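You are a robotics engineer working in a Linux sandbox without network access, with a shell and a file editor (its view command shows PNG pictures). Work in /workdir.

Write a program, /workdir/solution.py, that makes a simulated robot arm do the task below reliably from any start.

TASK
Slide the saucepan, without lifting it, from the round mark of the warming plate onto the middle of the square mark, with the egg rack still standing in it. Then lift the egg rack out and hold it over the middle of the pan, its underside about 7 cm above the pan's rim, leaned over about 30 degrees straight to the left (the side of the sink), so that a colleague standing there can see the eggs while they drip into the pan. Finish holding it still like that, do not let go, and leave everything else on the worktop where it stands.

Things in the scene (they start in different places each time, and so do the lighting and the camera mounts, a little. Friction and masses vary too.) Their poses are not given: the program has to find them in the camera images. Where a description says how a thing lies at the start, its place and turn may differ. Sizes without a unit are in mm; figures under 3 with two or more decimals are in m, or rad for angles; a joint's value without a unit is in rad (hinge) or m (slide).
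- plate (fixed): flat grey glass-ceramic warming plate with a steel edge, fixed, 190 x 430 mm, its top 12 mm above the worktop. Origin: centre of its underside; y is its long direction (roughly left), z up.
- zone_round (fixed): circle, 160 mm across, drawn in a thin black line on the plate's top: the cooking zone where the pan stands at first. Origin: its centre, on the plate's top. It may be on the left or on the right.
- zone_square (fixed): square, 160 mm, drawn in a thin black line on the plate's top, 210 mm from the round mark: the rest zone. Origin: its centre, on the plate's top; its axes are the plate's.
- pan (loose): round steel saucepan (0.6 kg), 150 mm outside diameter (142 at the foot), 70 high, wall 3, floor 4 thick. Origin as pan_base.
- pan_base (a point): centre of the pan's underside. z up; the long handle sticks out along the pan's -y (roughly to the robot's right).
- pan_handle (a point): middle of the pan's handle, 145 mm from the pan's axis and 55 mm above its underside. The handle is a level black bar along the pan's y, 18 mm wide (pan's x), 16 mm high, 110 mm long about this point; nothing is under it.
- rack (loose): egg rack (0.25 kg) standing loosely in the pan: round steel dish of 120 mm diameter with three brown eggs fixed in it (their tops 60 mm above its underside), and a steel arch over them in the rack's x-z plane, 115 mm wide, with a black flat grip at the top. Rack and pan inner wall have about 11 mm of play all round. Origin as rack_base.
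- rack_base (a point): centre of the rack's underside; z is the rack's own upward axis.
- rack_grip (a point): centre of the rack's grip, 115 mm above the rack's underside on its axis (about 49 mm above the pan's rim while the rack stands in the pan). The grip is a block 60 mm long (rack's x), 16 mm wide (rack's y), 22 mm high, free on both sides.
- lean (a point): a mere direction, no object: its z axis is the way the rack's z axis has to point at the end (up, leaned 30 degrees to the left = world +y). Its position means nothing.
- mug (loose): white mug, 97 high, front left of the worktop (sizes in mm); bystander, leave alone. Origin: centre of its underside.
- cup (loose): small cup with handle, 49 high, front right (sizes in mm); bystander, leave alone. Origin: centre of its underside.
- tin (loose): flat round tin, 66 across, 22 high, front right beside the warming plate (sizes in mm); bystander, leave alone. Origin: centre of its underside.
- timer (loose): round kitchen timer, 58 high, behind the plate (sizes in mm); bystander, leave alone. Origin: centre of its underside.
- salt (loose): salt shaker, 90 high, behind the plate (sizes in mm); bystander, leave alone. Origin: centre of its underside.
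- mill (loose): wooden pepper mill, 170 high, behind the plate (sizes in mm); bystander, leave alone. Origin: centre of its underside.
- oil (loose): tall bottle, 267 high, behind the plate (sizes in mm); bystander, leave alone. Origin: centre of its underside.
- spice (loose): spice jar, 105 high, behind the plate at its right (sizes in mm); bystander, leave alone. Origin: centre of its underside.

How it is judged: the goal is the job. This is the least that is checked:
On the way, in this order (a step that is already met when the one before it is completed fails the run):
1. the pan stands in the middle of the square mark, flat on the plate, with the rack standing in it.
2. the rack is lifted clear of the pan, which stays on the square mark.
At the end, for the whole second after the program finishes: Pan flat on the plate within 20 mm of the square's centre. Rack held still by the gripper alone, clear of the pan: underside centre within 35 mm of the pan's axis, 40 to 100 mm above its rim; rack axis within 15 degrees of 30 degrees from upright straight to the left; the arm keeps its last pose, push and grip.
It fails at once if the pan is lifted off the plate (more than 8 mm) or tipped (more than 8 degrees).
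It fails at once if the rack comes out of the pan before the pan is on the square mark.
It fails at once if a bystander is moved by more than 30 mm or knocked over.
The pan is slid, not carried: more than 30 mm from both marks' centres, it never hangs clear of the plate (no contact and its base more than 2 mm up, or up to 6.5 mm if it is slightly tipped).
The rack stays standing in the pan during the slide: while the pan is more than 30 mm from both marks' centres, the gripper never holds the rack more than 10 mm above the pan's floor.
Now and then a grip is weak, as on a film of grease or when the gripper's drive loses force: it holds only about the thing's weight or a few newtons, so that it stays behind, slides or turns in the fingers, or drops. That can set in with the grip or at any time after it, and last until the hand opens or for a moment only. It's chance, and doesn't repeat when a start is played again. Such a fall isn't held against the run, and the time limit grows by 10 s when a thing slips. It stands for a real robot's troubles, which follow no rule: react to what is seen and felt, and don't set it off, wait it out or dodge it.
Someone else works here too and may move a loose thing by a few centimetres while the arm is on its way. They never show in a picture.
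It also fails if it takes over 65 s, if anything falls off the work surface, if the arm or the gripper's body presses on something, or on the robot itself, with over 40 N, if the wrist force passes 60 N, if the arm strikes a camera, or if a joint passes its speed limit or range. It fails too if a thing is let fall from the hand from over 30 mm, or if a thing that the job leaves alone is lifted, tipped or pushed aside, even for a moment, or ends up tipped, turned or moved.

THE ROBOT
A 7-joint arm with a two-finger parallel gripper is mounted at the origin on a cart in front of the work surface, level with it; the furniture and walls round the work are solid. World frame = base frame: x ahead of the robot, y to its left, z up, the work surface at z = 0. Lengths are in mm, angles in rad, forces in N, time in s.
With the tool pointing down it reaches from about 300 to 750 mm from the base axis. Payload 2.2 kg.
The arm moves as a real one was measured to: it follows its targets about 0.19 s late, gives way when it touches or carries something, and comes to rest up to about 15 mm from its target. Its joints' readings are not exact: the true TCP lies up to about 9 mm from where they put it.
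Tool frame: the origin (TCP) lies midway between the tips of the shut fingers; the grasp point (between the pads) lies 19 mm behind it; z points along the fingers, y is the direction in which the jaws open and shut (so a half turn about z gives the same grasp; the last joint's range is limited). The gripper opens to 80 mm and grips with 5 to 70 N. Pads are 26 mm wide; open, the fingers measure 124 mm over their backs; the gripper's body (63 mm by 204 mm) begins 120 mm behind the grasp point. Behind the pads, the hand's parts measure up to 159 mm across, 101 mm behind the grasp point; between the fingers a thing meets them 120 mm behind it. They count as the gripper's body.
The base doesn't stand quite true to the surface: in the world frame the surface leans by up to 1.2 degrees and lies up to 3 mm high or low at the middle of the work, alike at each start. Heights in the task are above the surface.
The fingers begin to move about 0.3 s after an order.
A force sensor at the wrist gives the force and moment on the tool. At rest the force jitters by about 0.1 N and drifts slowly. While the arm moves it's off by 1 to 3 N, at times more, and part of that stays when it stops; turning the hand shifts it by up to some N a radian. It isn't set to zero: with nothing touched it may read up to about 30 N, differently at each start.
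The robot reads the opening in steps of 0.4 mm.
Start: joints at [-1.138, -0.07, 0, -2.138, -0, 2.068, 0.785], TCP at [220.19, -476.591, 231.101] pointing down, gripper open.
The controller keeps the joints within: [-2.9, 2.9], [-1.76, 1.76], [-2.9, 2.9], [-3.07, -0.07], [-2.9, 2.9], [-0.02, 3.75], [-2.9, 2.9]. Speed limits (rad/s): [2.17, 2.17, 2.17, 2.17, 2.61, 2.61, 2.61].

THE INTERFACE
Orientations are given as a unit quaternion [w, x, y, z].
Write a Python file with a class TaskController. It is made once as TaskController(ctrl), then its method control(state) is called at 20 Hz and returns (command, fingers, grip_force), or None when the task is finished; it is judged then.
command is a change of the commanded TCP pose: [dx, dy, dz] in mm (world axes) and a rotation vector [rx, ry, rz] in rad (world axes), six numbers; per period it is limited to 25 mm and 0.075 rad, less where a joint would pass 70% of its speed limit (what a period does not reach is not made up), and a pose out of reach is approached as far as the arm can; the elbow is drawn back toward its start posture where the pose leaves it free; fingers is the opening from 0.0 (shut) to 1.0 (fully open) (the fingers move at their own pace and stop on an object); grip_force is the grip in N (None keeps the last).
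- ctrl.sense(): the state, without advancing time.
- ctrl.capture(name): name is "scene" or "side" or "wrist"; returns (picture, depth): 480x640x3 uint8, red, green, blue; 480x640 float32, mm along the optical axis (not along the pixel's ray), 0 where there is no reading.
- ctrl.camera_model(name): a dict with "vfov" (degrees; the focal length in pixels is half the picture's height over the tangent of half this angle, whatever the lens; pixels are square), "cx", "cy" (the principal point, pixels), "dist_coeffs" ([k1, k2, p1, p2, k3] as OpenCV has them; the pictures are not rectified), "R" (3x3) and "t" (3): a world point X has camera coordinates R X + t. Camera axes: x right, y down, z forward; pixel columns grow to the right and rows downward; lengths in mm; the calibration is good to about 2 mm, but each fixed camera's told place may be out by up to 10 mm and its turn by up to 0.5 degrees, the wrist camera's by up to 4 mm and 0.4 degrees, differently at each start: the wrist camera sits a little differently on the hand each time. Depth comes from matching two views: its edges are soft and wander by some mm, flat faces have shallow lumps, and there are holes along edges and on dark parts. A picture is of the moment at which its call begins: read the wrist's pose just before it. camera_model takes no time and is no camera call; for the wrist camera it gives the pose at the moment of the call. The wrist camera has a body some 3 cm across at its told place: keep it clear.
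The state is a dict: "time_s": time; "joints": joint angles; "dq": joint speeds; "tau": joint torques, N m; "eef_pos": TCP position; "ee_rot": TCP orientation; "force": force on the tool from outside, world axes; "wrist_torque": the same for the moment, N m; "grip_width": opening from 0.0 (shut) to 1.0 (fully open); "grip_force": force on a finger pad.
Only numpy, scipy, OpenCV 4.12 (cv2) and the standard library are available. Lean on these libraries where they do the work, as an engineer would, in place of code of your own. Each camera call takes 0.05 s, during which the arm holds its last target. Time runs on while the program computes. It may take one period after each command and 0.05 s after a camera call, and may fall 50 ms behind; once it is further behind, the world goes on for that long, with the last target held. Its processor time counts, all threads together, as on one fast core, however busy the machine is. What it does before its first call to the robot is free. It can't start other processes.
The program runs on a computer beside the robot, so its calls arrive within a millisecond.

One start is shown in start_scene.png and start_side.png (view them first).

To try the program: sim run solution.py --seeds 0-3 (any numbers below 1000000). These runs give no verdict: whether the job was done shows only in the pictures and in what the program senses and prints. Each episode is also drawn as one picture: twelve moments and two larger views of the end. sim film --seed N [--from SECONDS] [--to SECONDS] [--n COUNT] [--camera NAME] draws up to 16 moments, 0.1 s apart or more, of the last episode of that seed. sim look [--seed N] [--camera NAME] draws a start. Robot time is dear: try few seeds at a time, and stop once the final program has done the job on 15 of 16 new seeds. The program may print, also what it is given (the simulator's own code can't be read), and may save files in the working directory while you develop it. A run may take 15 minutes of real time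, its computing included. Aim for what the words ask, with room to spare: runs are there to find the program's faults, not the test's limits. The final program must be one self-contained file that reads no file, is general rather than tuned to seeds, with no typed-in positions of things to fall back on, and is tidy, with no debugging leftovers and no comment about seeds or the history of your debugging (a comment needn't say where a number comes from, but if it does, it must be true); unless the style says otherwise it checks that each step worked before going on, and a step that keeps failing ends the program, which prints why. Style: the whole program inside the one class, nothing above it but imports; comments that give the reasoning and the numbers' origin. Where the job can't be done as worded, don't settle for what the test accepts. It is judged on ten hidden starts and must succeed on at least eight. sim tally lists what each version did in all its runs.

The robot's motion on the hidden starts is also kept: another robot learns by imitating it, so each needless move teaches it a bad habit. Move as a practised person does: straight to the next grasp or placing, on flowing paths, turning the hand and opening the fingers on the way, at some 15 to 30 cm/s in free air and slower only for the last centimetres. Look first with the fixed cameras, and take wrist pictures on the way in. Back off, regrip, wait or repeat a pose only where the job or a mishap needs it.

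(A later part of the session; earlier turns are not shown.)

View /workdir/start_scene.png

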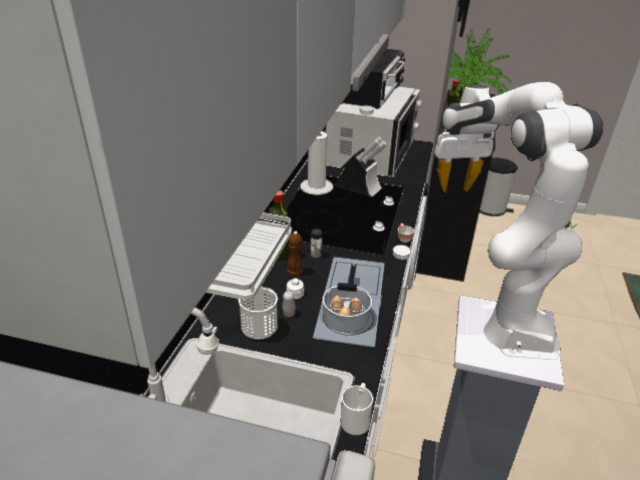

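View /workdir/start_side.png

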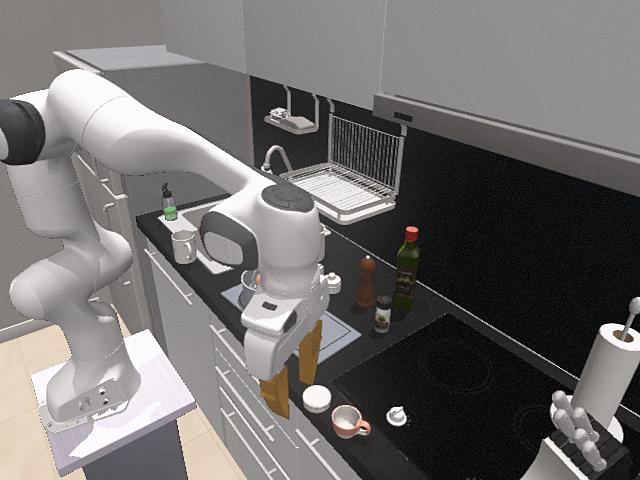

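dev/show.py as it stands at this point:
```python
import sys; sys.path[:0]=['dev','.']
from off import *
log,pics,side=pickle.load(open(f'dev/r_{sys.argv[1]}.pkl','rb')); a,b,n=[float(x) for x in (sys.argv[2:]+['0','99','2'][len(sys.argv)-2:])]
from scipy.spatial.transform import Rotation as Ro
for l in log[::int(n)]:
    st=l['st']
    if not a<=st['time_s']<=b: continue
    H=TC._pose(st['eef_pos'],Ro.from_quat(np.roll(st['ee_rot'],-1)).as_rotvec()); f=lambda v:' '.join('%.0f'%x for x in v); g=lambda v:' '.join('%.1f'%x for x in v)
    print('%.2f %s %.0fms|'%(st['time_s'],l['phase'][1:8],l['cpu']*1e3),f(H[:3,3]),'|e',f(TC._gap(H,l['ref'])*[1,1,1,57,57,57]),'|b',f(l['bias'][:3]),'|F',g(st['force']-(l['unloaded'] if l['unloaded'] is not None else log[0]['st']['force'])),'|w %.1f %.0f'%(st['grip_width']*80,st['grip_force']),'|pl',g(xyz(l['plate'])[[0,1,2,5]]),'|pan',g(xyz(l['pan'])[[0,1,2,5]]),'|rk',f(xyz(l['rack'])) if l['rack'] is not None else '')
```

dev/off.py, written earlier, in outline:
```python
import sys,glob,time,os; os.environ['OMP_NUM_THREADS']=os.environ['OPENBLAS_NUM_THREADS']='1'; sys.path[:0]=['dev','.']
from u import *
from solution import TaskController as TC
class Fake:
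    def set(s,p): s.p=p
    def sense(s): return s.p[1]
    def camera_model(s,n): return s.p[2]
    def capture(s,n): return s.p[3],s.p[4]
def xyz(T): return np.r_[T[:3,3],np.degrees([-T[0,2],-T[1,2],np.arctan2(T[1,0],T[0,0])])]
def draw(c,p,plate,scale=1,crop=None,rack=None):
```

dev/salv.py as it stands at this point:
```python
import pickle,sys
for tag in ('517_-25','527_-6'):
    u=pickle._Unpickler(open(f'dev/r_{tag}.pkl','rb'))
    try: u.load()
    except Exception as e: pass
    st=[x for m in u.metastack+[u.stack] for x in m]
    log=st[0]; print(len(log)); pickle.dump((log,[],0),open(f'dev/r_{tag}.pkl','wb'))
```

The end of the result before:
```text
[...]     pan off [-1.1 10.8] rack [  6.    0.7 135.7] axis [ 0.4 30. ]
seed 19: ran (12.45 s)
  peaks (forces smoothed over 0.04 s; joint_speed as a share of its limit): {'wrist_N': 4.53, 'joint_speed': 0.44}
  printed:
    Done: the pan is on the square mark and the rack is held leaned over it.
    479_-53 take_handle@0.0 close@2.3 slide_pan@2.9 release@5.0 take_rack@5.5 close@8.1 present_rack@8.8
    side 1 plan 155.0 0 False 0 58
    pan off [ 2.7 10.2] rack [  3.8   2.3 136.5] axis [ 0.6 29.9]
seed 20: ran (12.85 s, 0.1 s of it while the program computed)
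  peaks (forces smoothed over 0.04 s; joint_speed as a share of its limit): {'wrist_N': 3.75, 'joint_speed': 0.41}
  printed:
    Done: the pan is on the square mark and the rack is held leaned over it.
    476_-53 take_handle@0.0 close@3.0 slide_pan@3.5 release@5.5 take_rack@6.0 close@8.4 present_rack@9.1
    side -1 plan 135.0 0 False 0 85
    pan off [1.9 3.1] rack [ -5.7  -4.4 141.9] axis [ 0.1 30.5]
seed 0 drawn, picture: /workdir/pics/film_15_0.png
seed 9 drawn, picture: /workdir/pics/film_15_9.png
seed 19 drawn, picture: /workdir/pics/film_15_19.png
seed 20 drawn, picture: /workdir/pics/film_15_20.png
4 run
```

```bash
cd /workdir; python3 dev/show.py 527_-6 1.8 99 2
```

View /workdir/pics/film_15_0.png

```text
1.85 take_ha 38ms| 525 -317 189 |e 39 25 -46 -0 2 -1 |b 7 -7 -1 |F 0.4 -1.3 1.0 |w 45.0 0 |pl 531.7 -26.2 11.6 2.7 |pan -7.1 -114.5 0.9 10.1 |rk 
2.00 take_ha 41ms| 552 -300 172 |e 13 9 -59 -0 1 -0 |b 5 -6 -2 |F 2.0 -0.3 1.0 |w 42.2 0 |pl 531.7 -26.2 11.6 2.7 |pan -6.5 -113.9 1.6 10.6 |rk 
2.15 take_ha 45ms| 563 -288 141 |e 3 -3 -53 -1 -1 0 |b 5 -8 -2 |F 1.0 1.1 -0.1 |w 41.9 0 |pl 531.7 -26.2 11.6 2.7 |pan -6.9 -113.5 2.1 11.0 |rk 
2.30 take_ha 37ms| 565 -288 108 |e 2 -1 -38 -1 -1 1 |b 5 -10 -2 |F -0.9 -0.2 -0.6 |w 41.9 0 |pl 531.7 -26.2 11.6 2.7 |pan -6.6 -112.4 2.1 11.1 |rk 
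2.45 take_ha 35ms| 567 -294 83 |e 0 5 -25 -1 -1 1 |b 5 -8 -2 |F 0.1 -0.2 -0.3 |w 41.9 0 |pl 531.7 -26.2 11.6 2.7 |pan -6.4 -111.4 1.9 11.2 |rk 
2.60 take_ha 48ms| 569 -296 65 |e -1 8 -12 -1 -1 1 |b 4 -6 -1 |F -0.4 -0.5 -0.9 |w 41.9 0 |pl 531.7 -26.2 11.6 2.7 |pan -6.3 -110.4 1.9 11.3 |rk 
2.75 close 1ms| 570 -293 53 |e -2 6 -1 -0 -0 0 |b 3 -4 -0 |F -0.2 -0.6 -0.4 |w 41.9 0 |pl 531.7 -26.2 11.6 2.7 |pan -6.3 -110.4 1.9 11.3 |rk 
2.85 close 2ms| 570 -291 49 |e -2 3 3 -0 -0 0 |b 3 -3 1 |F -0.3 -0.1 -0.2 |w 41.9 0 |pl 531.7 -26.2 11.6 2.7 |pan -6.3 -110.4 1.9 11.3 |rk 
2.95 close 1ms| 570 -289 48 |e -3 1 4 0 0 -0 |b 2 -3 2 |F 0.0 -0.1 -0.1 |w 41.9 0 |pl 531.7 -26.2 11.6 2.7 |pan -6.3 -110.4 1.9 11.3 |rk 
3.05 close 2ms| 571 -288 47 |e -3 0 5 0 0 -0 |b 1 -3 4 |F -0.0 -0.4 -0.1 |w 39.8 0 |pl 531.7 -26.2 11.6 2.7 |pan -6.3 -110.4 1.9 11.3 |rk 
3.15 close 2ms| 571 -288 48 |e -3 1 4 0 0 -0 |b 1 -3 4 |F 0.1 0.1 -0.2 |w 31.4 0 |pl 531.7 -26.2 11.6 2.7 |pan -6.3 -110.4 1.9 11.3 |rk 
3.25 close 1ms| 570 -290 49 |e -3 2 3 1 -0 -0 |b 1 -3 4 |F 0.1 -0.1 0.0 |w 21.6 0 |pl 531.7 -26.2 11.6 2.7 |pan -6.3 -110.4 1.9 11.3 |rk 
3.45 slide_p 3ms| 570 -290 49 |e -3 13 2 1 -0 -1 |b -0 -2 2 |F 0.5 0.0 -0.6 |w 16.0 25 |pl 531.7 -26.2 11.6 2.7 |pan -4.8 -115.3 1.9 11.5 |rk 
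3.60 slide_p 2ms| 570 -290 49 |e -6 31 1 1 0 -1 |b -1 -0 1 |F 0.9 -2.5 0.6 |w 15.7 25 |pl 531.7 -26.2 11.6 2.7 |pan -4.7 -115.1 1.9 11.5 |rk 
3.75 slide_p 4ms| 569 -283 49 |e -7 44 1 1 0 -2 |b -3 1 1 |F -0.3 -4.1 1.8 |w 15.7 25 |pl 531.7 -26.2 11.6 2.7 |pan -3.9 -113.4 1.9 11.2 |rk 
3.90 slide_p 2ms| 567 -264 49 |e -8 45 -0 1 0 -2 |b -4 3 1 |F -0.2 -3.1 2.6 |w 15.7 25 |pl 531.7 -26.2 11.6 2.7 |pan -3.5 -102.0 1.9 10.7 |rk 
4.05 slide_p 2ms| 564 -241 49 |e -8 41 -0 0 0 -2 |b -5 4 1 |F 0.2 -2.3 2.3 |w 15.7 25 |pl 531.7 -26.2 11.6 2.7 |pan -2.9 -80.5 1.9 9.9 |rk 
4.20 slide_p 2ms| 561 -219 49 |e -6 42 1 0 -0 -2 |b -6 4 1 |F 0.1 -1.7 3.1 |w 15.7 25 |pl 532.8 -21.1 13.9 2.8 |pan -3.5 -62.0 1.9 8.9 |rk 
4.35 slide_p 2ms| 557 -199 49 |e -5 43 1 -0 -0 -1 |b -6 5 1 |F 0.1 -2.2 2.3 |w 15.7 25 |pl 533.0 -20.1 13.8 2.7 |pan -3.2 -41.7 1.9 7.8 |rk 
4.50 slide_p 2ms| 553 -177 49 |e -4 41 2 -0 -0 -1 |b -6 5 0 |F -0.2 -1.7 2.0 |w 15.7 25 |pl 532.9 -19.3 13.7 2.8 |pan -3.0 -21.3 1.9 6.7 |rk 
4.65 slide_p 2ms| 550 -155 49 |e -4 38 2 -0 -0 -1 |b -5 6 0 |F 0.3 -2.0 1.9 |w 15.7 25 |pl 533.0 -19.2 13.8 2.8 |pan -2.7 1.4 1.9 5.7 |rk 
4.80 slide_p 4ms| 547 -133 49 |e -4 37 2 -0 -0 -1 |b -5 6 0 |F 0.2 -2.6 1.8 |w 15.7 25 |pl 532.9 -18.5 13.9 2.8 |pan -2.3 23.0 1.9 4.8 |rk 
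4.95 slide_p 2ms| 544 -113 49 |e -4 34 2 -0 -0 -1 |b -4 7 -0 |F -0.1 -2.2 2.5 |w 15.7 25 |pl 532.9 -18.5 14.1 2.8 |pan -1.8 44.2 1.9 3.9 |rk 
5.10 slide_p 4ms| 542 -94 49 |e -3 25 2 -0 -0 -1 |b -3 7 -0 |F 0.2 -2.3 2.5 |w 15.7 25 |pl 532.8 -17.9 14.4 2.8 |pan -1.2 63.8 1.9 3.0 |rk 
5.25 slide_p 2ms| 539 -77 49 |e -1 11 2 -0 -0 -0 |b -3 7 -0 |F 0.1 -2.3 2.1 |w 15.7 25 |pl 532.7 -18.5 14.7 2.9 |pan -0.3 83.5 1.9 2.1 |rk 
5.40 release 3ms| 538 -67 49 |e 1 1 2 -0 -0 0 |b -3 8 -1 |F 0.4 -1.8 1.8 |w 15.7 25 |pl 532.4 -18.5 14.9 2.9 |pan 0.2 98.4 1.9 1.4 |rk 
5.50 release 3ms| 537 -65 49 |e 1 -1 2 -0 -0 0 |b -3 8 -1 |F -0.1 -2.1 1.7 |w 15.7 25 |pl 532.4 -18.5 14.9 2.9 |pan 0.2 98.4 1.9 1.4 |rk 
5.60 release 1ms| 537 -65 49 |e 1 -1 2 -0 -0 0 |b -3 8 -1 |F 0.0 -1.9 2.0 |w 15.7 25 |pl 532.4 -18.5 14.9 2.9 |pan 0.2 98.4 1.9 1.4 |rk 
5.70 release 1ms| 537 -65 49 |e 1 -1 2 -0 -0 0 |b -3 8 -1 |F 0.1 -2.0 1.9 |w 15.7 25 |pl 532.4 -18.5 14.9 2.9 |pan 0.2 98.4 1.9 1.4 |rk 
5.80 release 1ms| 537 -64 48 |e 2 -2 2 -0 -0 0 |b -3 8 -1 |F 0.1 -0.9 0.4 |w 22.0 0 |pl 532.4 -18.5 14.9 2.9 |pan 0.2 98.4 1.9 1.4 |rk 
5.95 take_ra 7ms| 535 -62 47 |e 4 -4 14 -0 -0 0 |b -1 6 1 |F -0.2 -0.2 0.2 |w 36.3 0 |pl 532.5 -18.6 15.2 3.0 |pan -6.8 110.6 -0.2 2.7 |rk -2 108 6 -0 -0 1
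6.10 take_ra 6ms| 535 -61 48 |e 3 -3 37 -0 -0 3 |b 0 4 3 |F -0.1 -0.3 -0.5 |w 41.9 0 |pl 532.4 -18.8 15.2 3.1 |pan -2.5 112.5 -0.2 1.1 |rk -2 108 6 -0 -0 1
6.25 take_ra 5ms| 539 -62 58 |e -1 2 55 -0 1 10 |b 1 2 4 |F 0.0 0.0 -1.0 |w 41.9 0 |pl 532.6 -18.8 15.3 3.1 |pan -2.6 112.5 -0.2 1.2 |rk -2 108 6 -0 -0 1
6.40 take_ra 3ms| 541 -64 83 |e -4 8 50 0 1 14 |b -0 1 5 |F -0.7 -0.4 -0.8 |w 41.9 0 |pl 532.7 -19.1 15.3 3.1 |pan -3.4 111.8 -0.2 1.4 |rk -2 108 6 -0 -0 1
6.55 take_ra 6ms| 542 -63 114 |e -5 14 34 0 1 15 |b -2 2 6 |F 0.9 0.9 0.3 |w 41.9 0 |pl 532.7 -20.3 15.2 3.1 |pan -2.8 111.9 -0.2 1.2 |rk -2 108 6 -0 -0 1
6.70 take_ra 4ms| 539 -59 138 |e -3 19 22 0 1 15 |b -3 5 5 |F 0.5 -0.2 0.5 |w 41.9 0 |pl 532.6 -21.2 15.3 3.0 |pan -1.5 111.8 -0.1 0.8 |rk -2 108 6 -0 -0 1
6.85 take_ra 5ms| 536 -52 152 |e -2 23 16 0 1 14 |b -4 7 5 |F 0.2 0.1 0.4 |w 41.9 0 |pl 532.8 -21.9 15.4 2.9 |pan -0.7 111.0 -0.1 0.7 |rk -2 108 6 -0 -0 1
7.00 take_ra 4ms| 534 -39 161 |e -1 27 13 -0 0 12 |b -3 8 5 |F -0.7 0.5 0.6 |w 41.9 0 |pl 533.1 -22.7 15.7 2.9 |pan -1.4 111.2 -0.1 1.0 |rk -0 115 5 2 0 -10
7.15 take_ra 2ms| 534 -24 167 |e -3 31 10 -0 -1 11 |b -3 7 5 |F 0.7 -0.2 -0.1 |w 41.9 0 |pl 533.6 -23.3 16.0 2.8 |pan -2.0 110.9 -0.2 1.2 |rk 1 114 6 4 0 -12
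7.30 take_ra 3ms| 534 -5 172 |e -6 35 6 -0 -1 10 |b -3 7 7 |F 0.1 0.3 0.1 |w 41.9 0 |pl 533.9 -23.1 16.4 2.8 |pan -2.2 110.4 -0.1 1.3 |rk 1 114 6 4 0 -12
7.45 take_ra 3ms| 535 16 177 |e -10 39 0 -1 -2 9 |b -5 7 7 |F 0.2 0.8 1.1 |w 41.9 0 |pl 534.3 -23.4 16.8 2.8 |pan -1.6 110.7 -0.2 1.1 |rk 1 114 6 4 0 -12
7.60 take_ra 2ms| 530 40 180 |e -3 38 -6 -0 1 10 |b -7 7 7 |F -0.4 1.6 0.1 |w 41.9 0 |pl 534.5 -23.2 17.2 2.8 |pan -1.5 111.2 -0.1 1.1 |rk -0 116 4 -1 0 -10
7.75 take_ra 4ms| 524 64 180 |e 1 28 -20 -0 1 9 |b -7 6 5 |F -0.2 2.1 0.3 |w 41.9 0 |pl 534.7 -23.0 17.7 2.8 |pan -1.1 111.2 -0.2 0.9 |rk -2 114 4 -0 0 -9
7.90 take_ra 2ms| 519 85 177 |e 5 8 -38 -0 0 4 |b -4 5 2 |F 0.1 2.4 0.5 |w 41.9 0 |pl 535.1 -23.3 18.1 2.8 |pan -1.5 112.4 -0.1 1.1 |rk -3 114 4 0 -0 -9
8.05 take_ra 3ms| 516 96 163 |e 8 -4 -39 -0 -0 1 |b -1 3 0 |F 0.5 2.5 0.8 |w 41.9 0 |pl 535.2 -23.6 18.4 2.8 |pan -1.1 113.4 -0.2 1.0 |rk -3 114 4 0 -0 -8
8.20 take_ra 3ms| 516 98 140 |e 9 -5 -25 -1 -0 0 |b 3 1 -1 |F 0.4 1.0 -0.5 |w 41.9 0 |pl 535.3 -23.5 18.5 2.7 |pan -1.4 114.0 -0.2 1.1 |rk -3 115 4 0 -0 -8
8.35 close 1ms| 518 96 122 |e 6 -2 -7 -1 -1 0 |b 5 -1 -1 |F 0.0 1.6 -0.5 |w 41.9 0 |pl 535.3 -22.6 18.4 2.7 |pan -1.8 114.7 -0.3 1.2 |rk -3 115 4 -0 -0 -8
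8.45 close 1ms| 520 94 114 |e 5 -0 0 -1 -1 -0 |b 7 -1 -0 |F -0.1 1.2 -1.1 |w 41.9 0 |pl 535.3 -22.6 18.4 2.7 |pan -1.8 114.7 -0.3 1.2 |rk -3 115 4 -0 -0 -8
8.55 close 1ms| 521 92 111 |e 3 2 4 -1 -1 -0 |b 8 -1 1 |F -0.4 1.0 -0.2 |w 41.9 0 |pl 535.3 -22.6 18.4 2.7 |pan -1.8 114.7 -0.3 1.2 |rk -3 115 4 -0 -0 -8
8.65 close 1ms| 522 91 111 |e 2 3 4 -0 -0 -0 |b 9 -0 2 |F -0.6 1.6 -0.0 |w 41.9 0 |pl 535.3 -22.6 18.4 2.7 |pan -1.8 114.7 -0.3 1.2 |rk -3 115 4 -0 -0 -8
8.75 close 2ms| 524 91 112 |e 1 2 2 -0 -0 -1 |b 9 0 2 |F 0.0 0.0 0.0 |w 35.9 0 |pl 535.3 -22.6 18.4 2.7 |pan -1.8 114.7 -0.3 1.2 |rk -3 115 4 -0 -0 -8
8.85 close 1ms| 526 92 113 |e -1 1 1 -0 -0 -1 |b 9 0 2 |F 0.3 0.1 -0.2 |w 26.5 0 |pl 535.3 -22.6 18.4 2.7 |pan -1.8 114.7 -0.3 1.2 |rk -3 115 4 -0 -0 -8
8.95 close 3ms| 526 93 114 |e -2 -0 0 -0 0 -1 |b 9 0 2 |F -0.1 1.0 -0.3 |w 16.4 0 |pl 535.3 -22.6 18.4 2.7 |pan -1.8 114.7 -0.3 1.2 |rk -3 115 4 -0 -0 -8
9.15 present 2ms| 526 94 114 |e -1 -0 10 0 0 -1 |b 8 0 2 |F 0.1 0.2 -0.2 |w 13.6 45 |pl 535.4 -22.0 18.1 2.7 |pan -1.8 114.7 -0.3 1.2 |rk -3 113 4 -1 -0 -6
9.30 present 3ms| 527 94 114 |e -1 0 33 0 0 0 |b 7 -0 3 |F -0.0 0.1 -3.4 |w 13.6 45 |pl 535.4 -22.2 18.1 2.8 |pan -1.8 114.7 -0.3 1.2 |rk -3 113 4 -1 -0 -6
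9.45 present 2ms| 530 94 119 |e -3 2 53 0 1 1 |b 6 -0 4 |F -0.5 -0.2 -4.8 |w 13.6 45 |pl 535.6 -21.8 18.2 2.8 |pan -1.8 114.7 -0.3 1.2 |rk -2 113 5 -1 -0 -6
9.60 present 2ms| 533 92 139 |e -6 9 59 -3 1 2 |b 3 0 6 |F -1.2 0.4 -4.2 |w 13.6 45 |pl 535.7 -22.2 18.3 2.8 |pan -1.8 114.7 -0.3 1.2 |rk 3 112 14 -0 -0 -6
9.75 present 3ms| 532 94 167 |e -5 16 45 -7 0 2 |b 0 1 7 |F -0.1 -0.9 -2.4 |w 13.6 45 |pl 535.6 -23.1 18.4 2.7 |pan -1.8 114.7 -0.3 1.2 |rk 4 111 37 -1 -1 -6
9.90 present 3ms| 529 100 196 |e -3 17 26 -10 0 0 |b -1 1 7 |F 0.7 -1.4 -1.5 |w 13.6 45 |pl 535.9 -24.0 18.7 2.7 |pan -1.8 114.7 -0.3 1.2 |rk 2 114 67 -1 -2 -5
10.05 present 2ms| 524 111 213 |e 3 14 16 -10 0 0 |b -1 1 8 |F -0.5 -0.2 -2.4 |w 13.6 45 |pl 536.7 -24.8 19.4 2.6 |pan -1.8 114.7 -0.3 1.2 |rk -1 116 93 -1 -6 -4
10.20 present 2ms| 517 121 224 |e 10 11 10 -9 0 -1 |b 2 1 8 |F -0.7 0.0 -2.7 |w 13.6 45 |pl 537.9 -25.2 20.3 2.6 |pan -1.8 114.7 -0.3 1.2 |rk -8 119 108 -2 -11 -3
10.35 present 3ms| 517 128 232 |e 12 8 6 -7 -0 -1 |b 6 1 8 |F -0.6 -0.2 -3.4 |w 13.6 45 |pl 539.3 -25.2 21.2 2.6 |pan -1.8 114.7 -0.3 1.2 |rk -14 118 119 -2 -16 -2
10.50 present 2ms| 521 134 235 |e 8 7 5 -4 0 -0 |b 9 0 8 |F -0.4 0.1 -3.5 |w 13.6 45 |pl 540.6 -24.6 21.9 2.6 |pan -1.4 116.7 0.0 1.3 |rk -14 117 128 -3 -21 -2
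10.65 present 1ms| 527 139 236 |e 3 2 5 -2 -0 -0 |b 10 0 8 |F 0.2 0.1 -4.4 |w 13.6 45 |pl 541.8 -24.0 22.3 2.6 |pan -1.7 116.5 -0.2 1.4 |rk -9 116 132 -3 -25 -2
10.75 present 44ms| 531 143 235 |e -1 -1 5 -1 -0 0 |b 10 0 8 |F 0.1 0.4 -3.6 |w 13.6 45 |pl 542.1 -23.3 22.5 2.7 |pan -1.0 115.8 -0.4 1.3 |rk -2 117 134 -3 -27 -3
10.90 present 45ms| 535 145 235 |e -5 -4 6 -0 -0 0 |b 10 0 8 |F 0.5 0.3 -3.7 |w 13.6 45 |pl 542.2 -23.0 22.5 2.7 |pan -1.4 115.3 -0.3 1.5 |rk 2 119 133 -4 -28 -3
11.05 present 40ms| 537 145 235 |e -7 -3 5 0 -0 0 |b 10 0 8 |F 0.1 0.2 -3.9 |w 13.6 45 |pl 542.2 -23.1 22.5 2.7 |pan -1.0 115.4 -0.3 1.3 |rk 4 118 134 -4 -28 -3
11.20 present 46ms| 537 144 236 |e -8 -2 4 0 -0 1 |b 10 0 8 |F 0.1 -0.1 -3.6 |w 13.6 45 |pl 542.2 -22.9 22.6 2.7 |pan -0.8 115.3 -0.5 1.1 |rk 4 116 135 -4 -28 -3
11.35  38ms| 538 143 236 |e -8 -2 4 0 -0 1 |b 10 0 8 |F -0.1 0.1 -3.6 |w 13.6 45 |pl 542.3 -23.1 22.5 2.7 |pan -1.1 115.8 -0.7 1.3 |rk 5 117 135 -4 -28 -3
```

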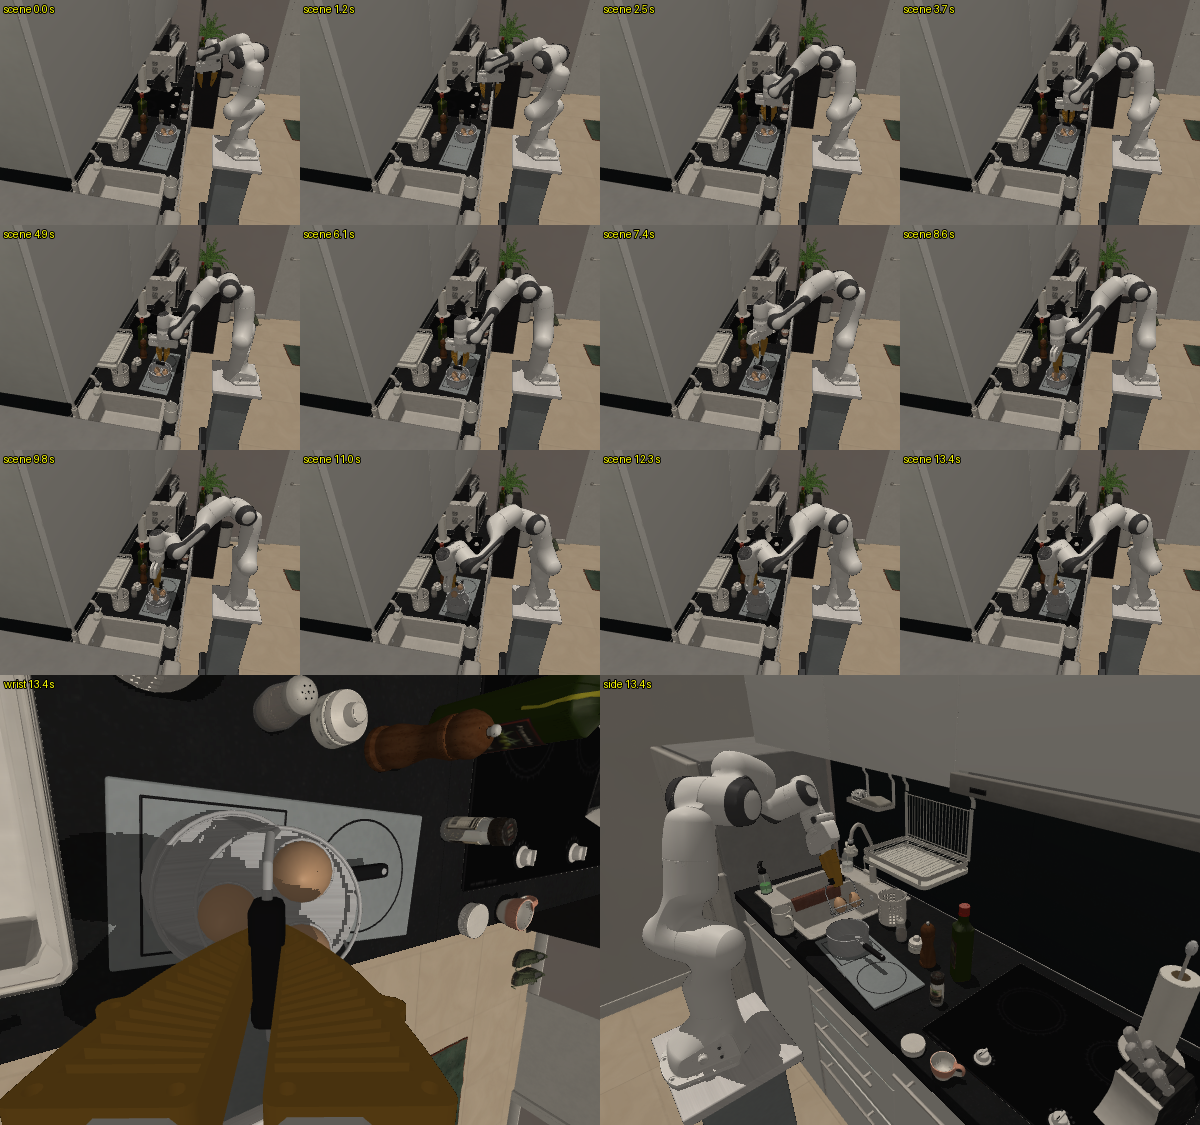

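```bash
cd /workdir; cat > dev/ov.py <<'E'
import sys; sys.path[:0]=['dev','.']
from off import *
def load(tag):
    log,_,side=pickle.load(open(f'dev/r_{tag}.pkl','rb')); pics=sum([pickle.load(open(f,'rb')) for f in sorted(glob.glob(f'dev/q_{tag}_*'))],[]); return log,pics,side
if __name__=='__main__':
    log,pics,side=load(sys.argv[1]); c=TC(Fake()); c.side=side; W=[]
    for t in map(float,sys.argv[2:]):
        p=min([p for p in pics if p[0]=='wrist'],key=lambda p:abs(p[1]['time_s']-t)); l=[l for l in log if l['st']['time_s']<=p[1]['time_s']+1e-3][-1]; c.pan=l['pan']
        im=draw(c,p,l['plate'],1,rack=l['rack']); cv2.putText(im,'%.2f'%p[1]['time_s'],(5,25),0,.8,(0,255,255),2); W.append(im)
    while len(W)%3: W.append(0*W[0])
    cv2.imwrite('dev/a.png',np.vstack([np.hstack(W[i:i+3]) for i in range(0,len(W),3)]))
E
python3 dev/ov.py 527_-6 2.0 2.65 3.5 5.3 6.1 7.0 7.6 8.2 11.2
```

View /workdir/dev/a.png

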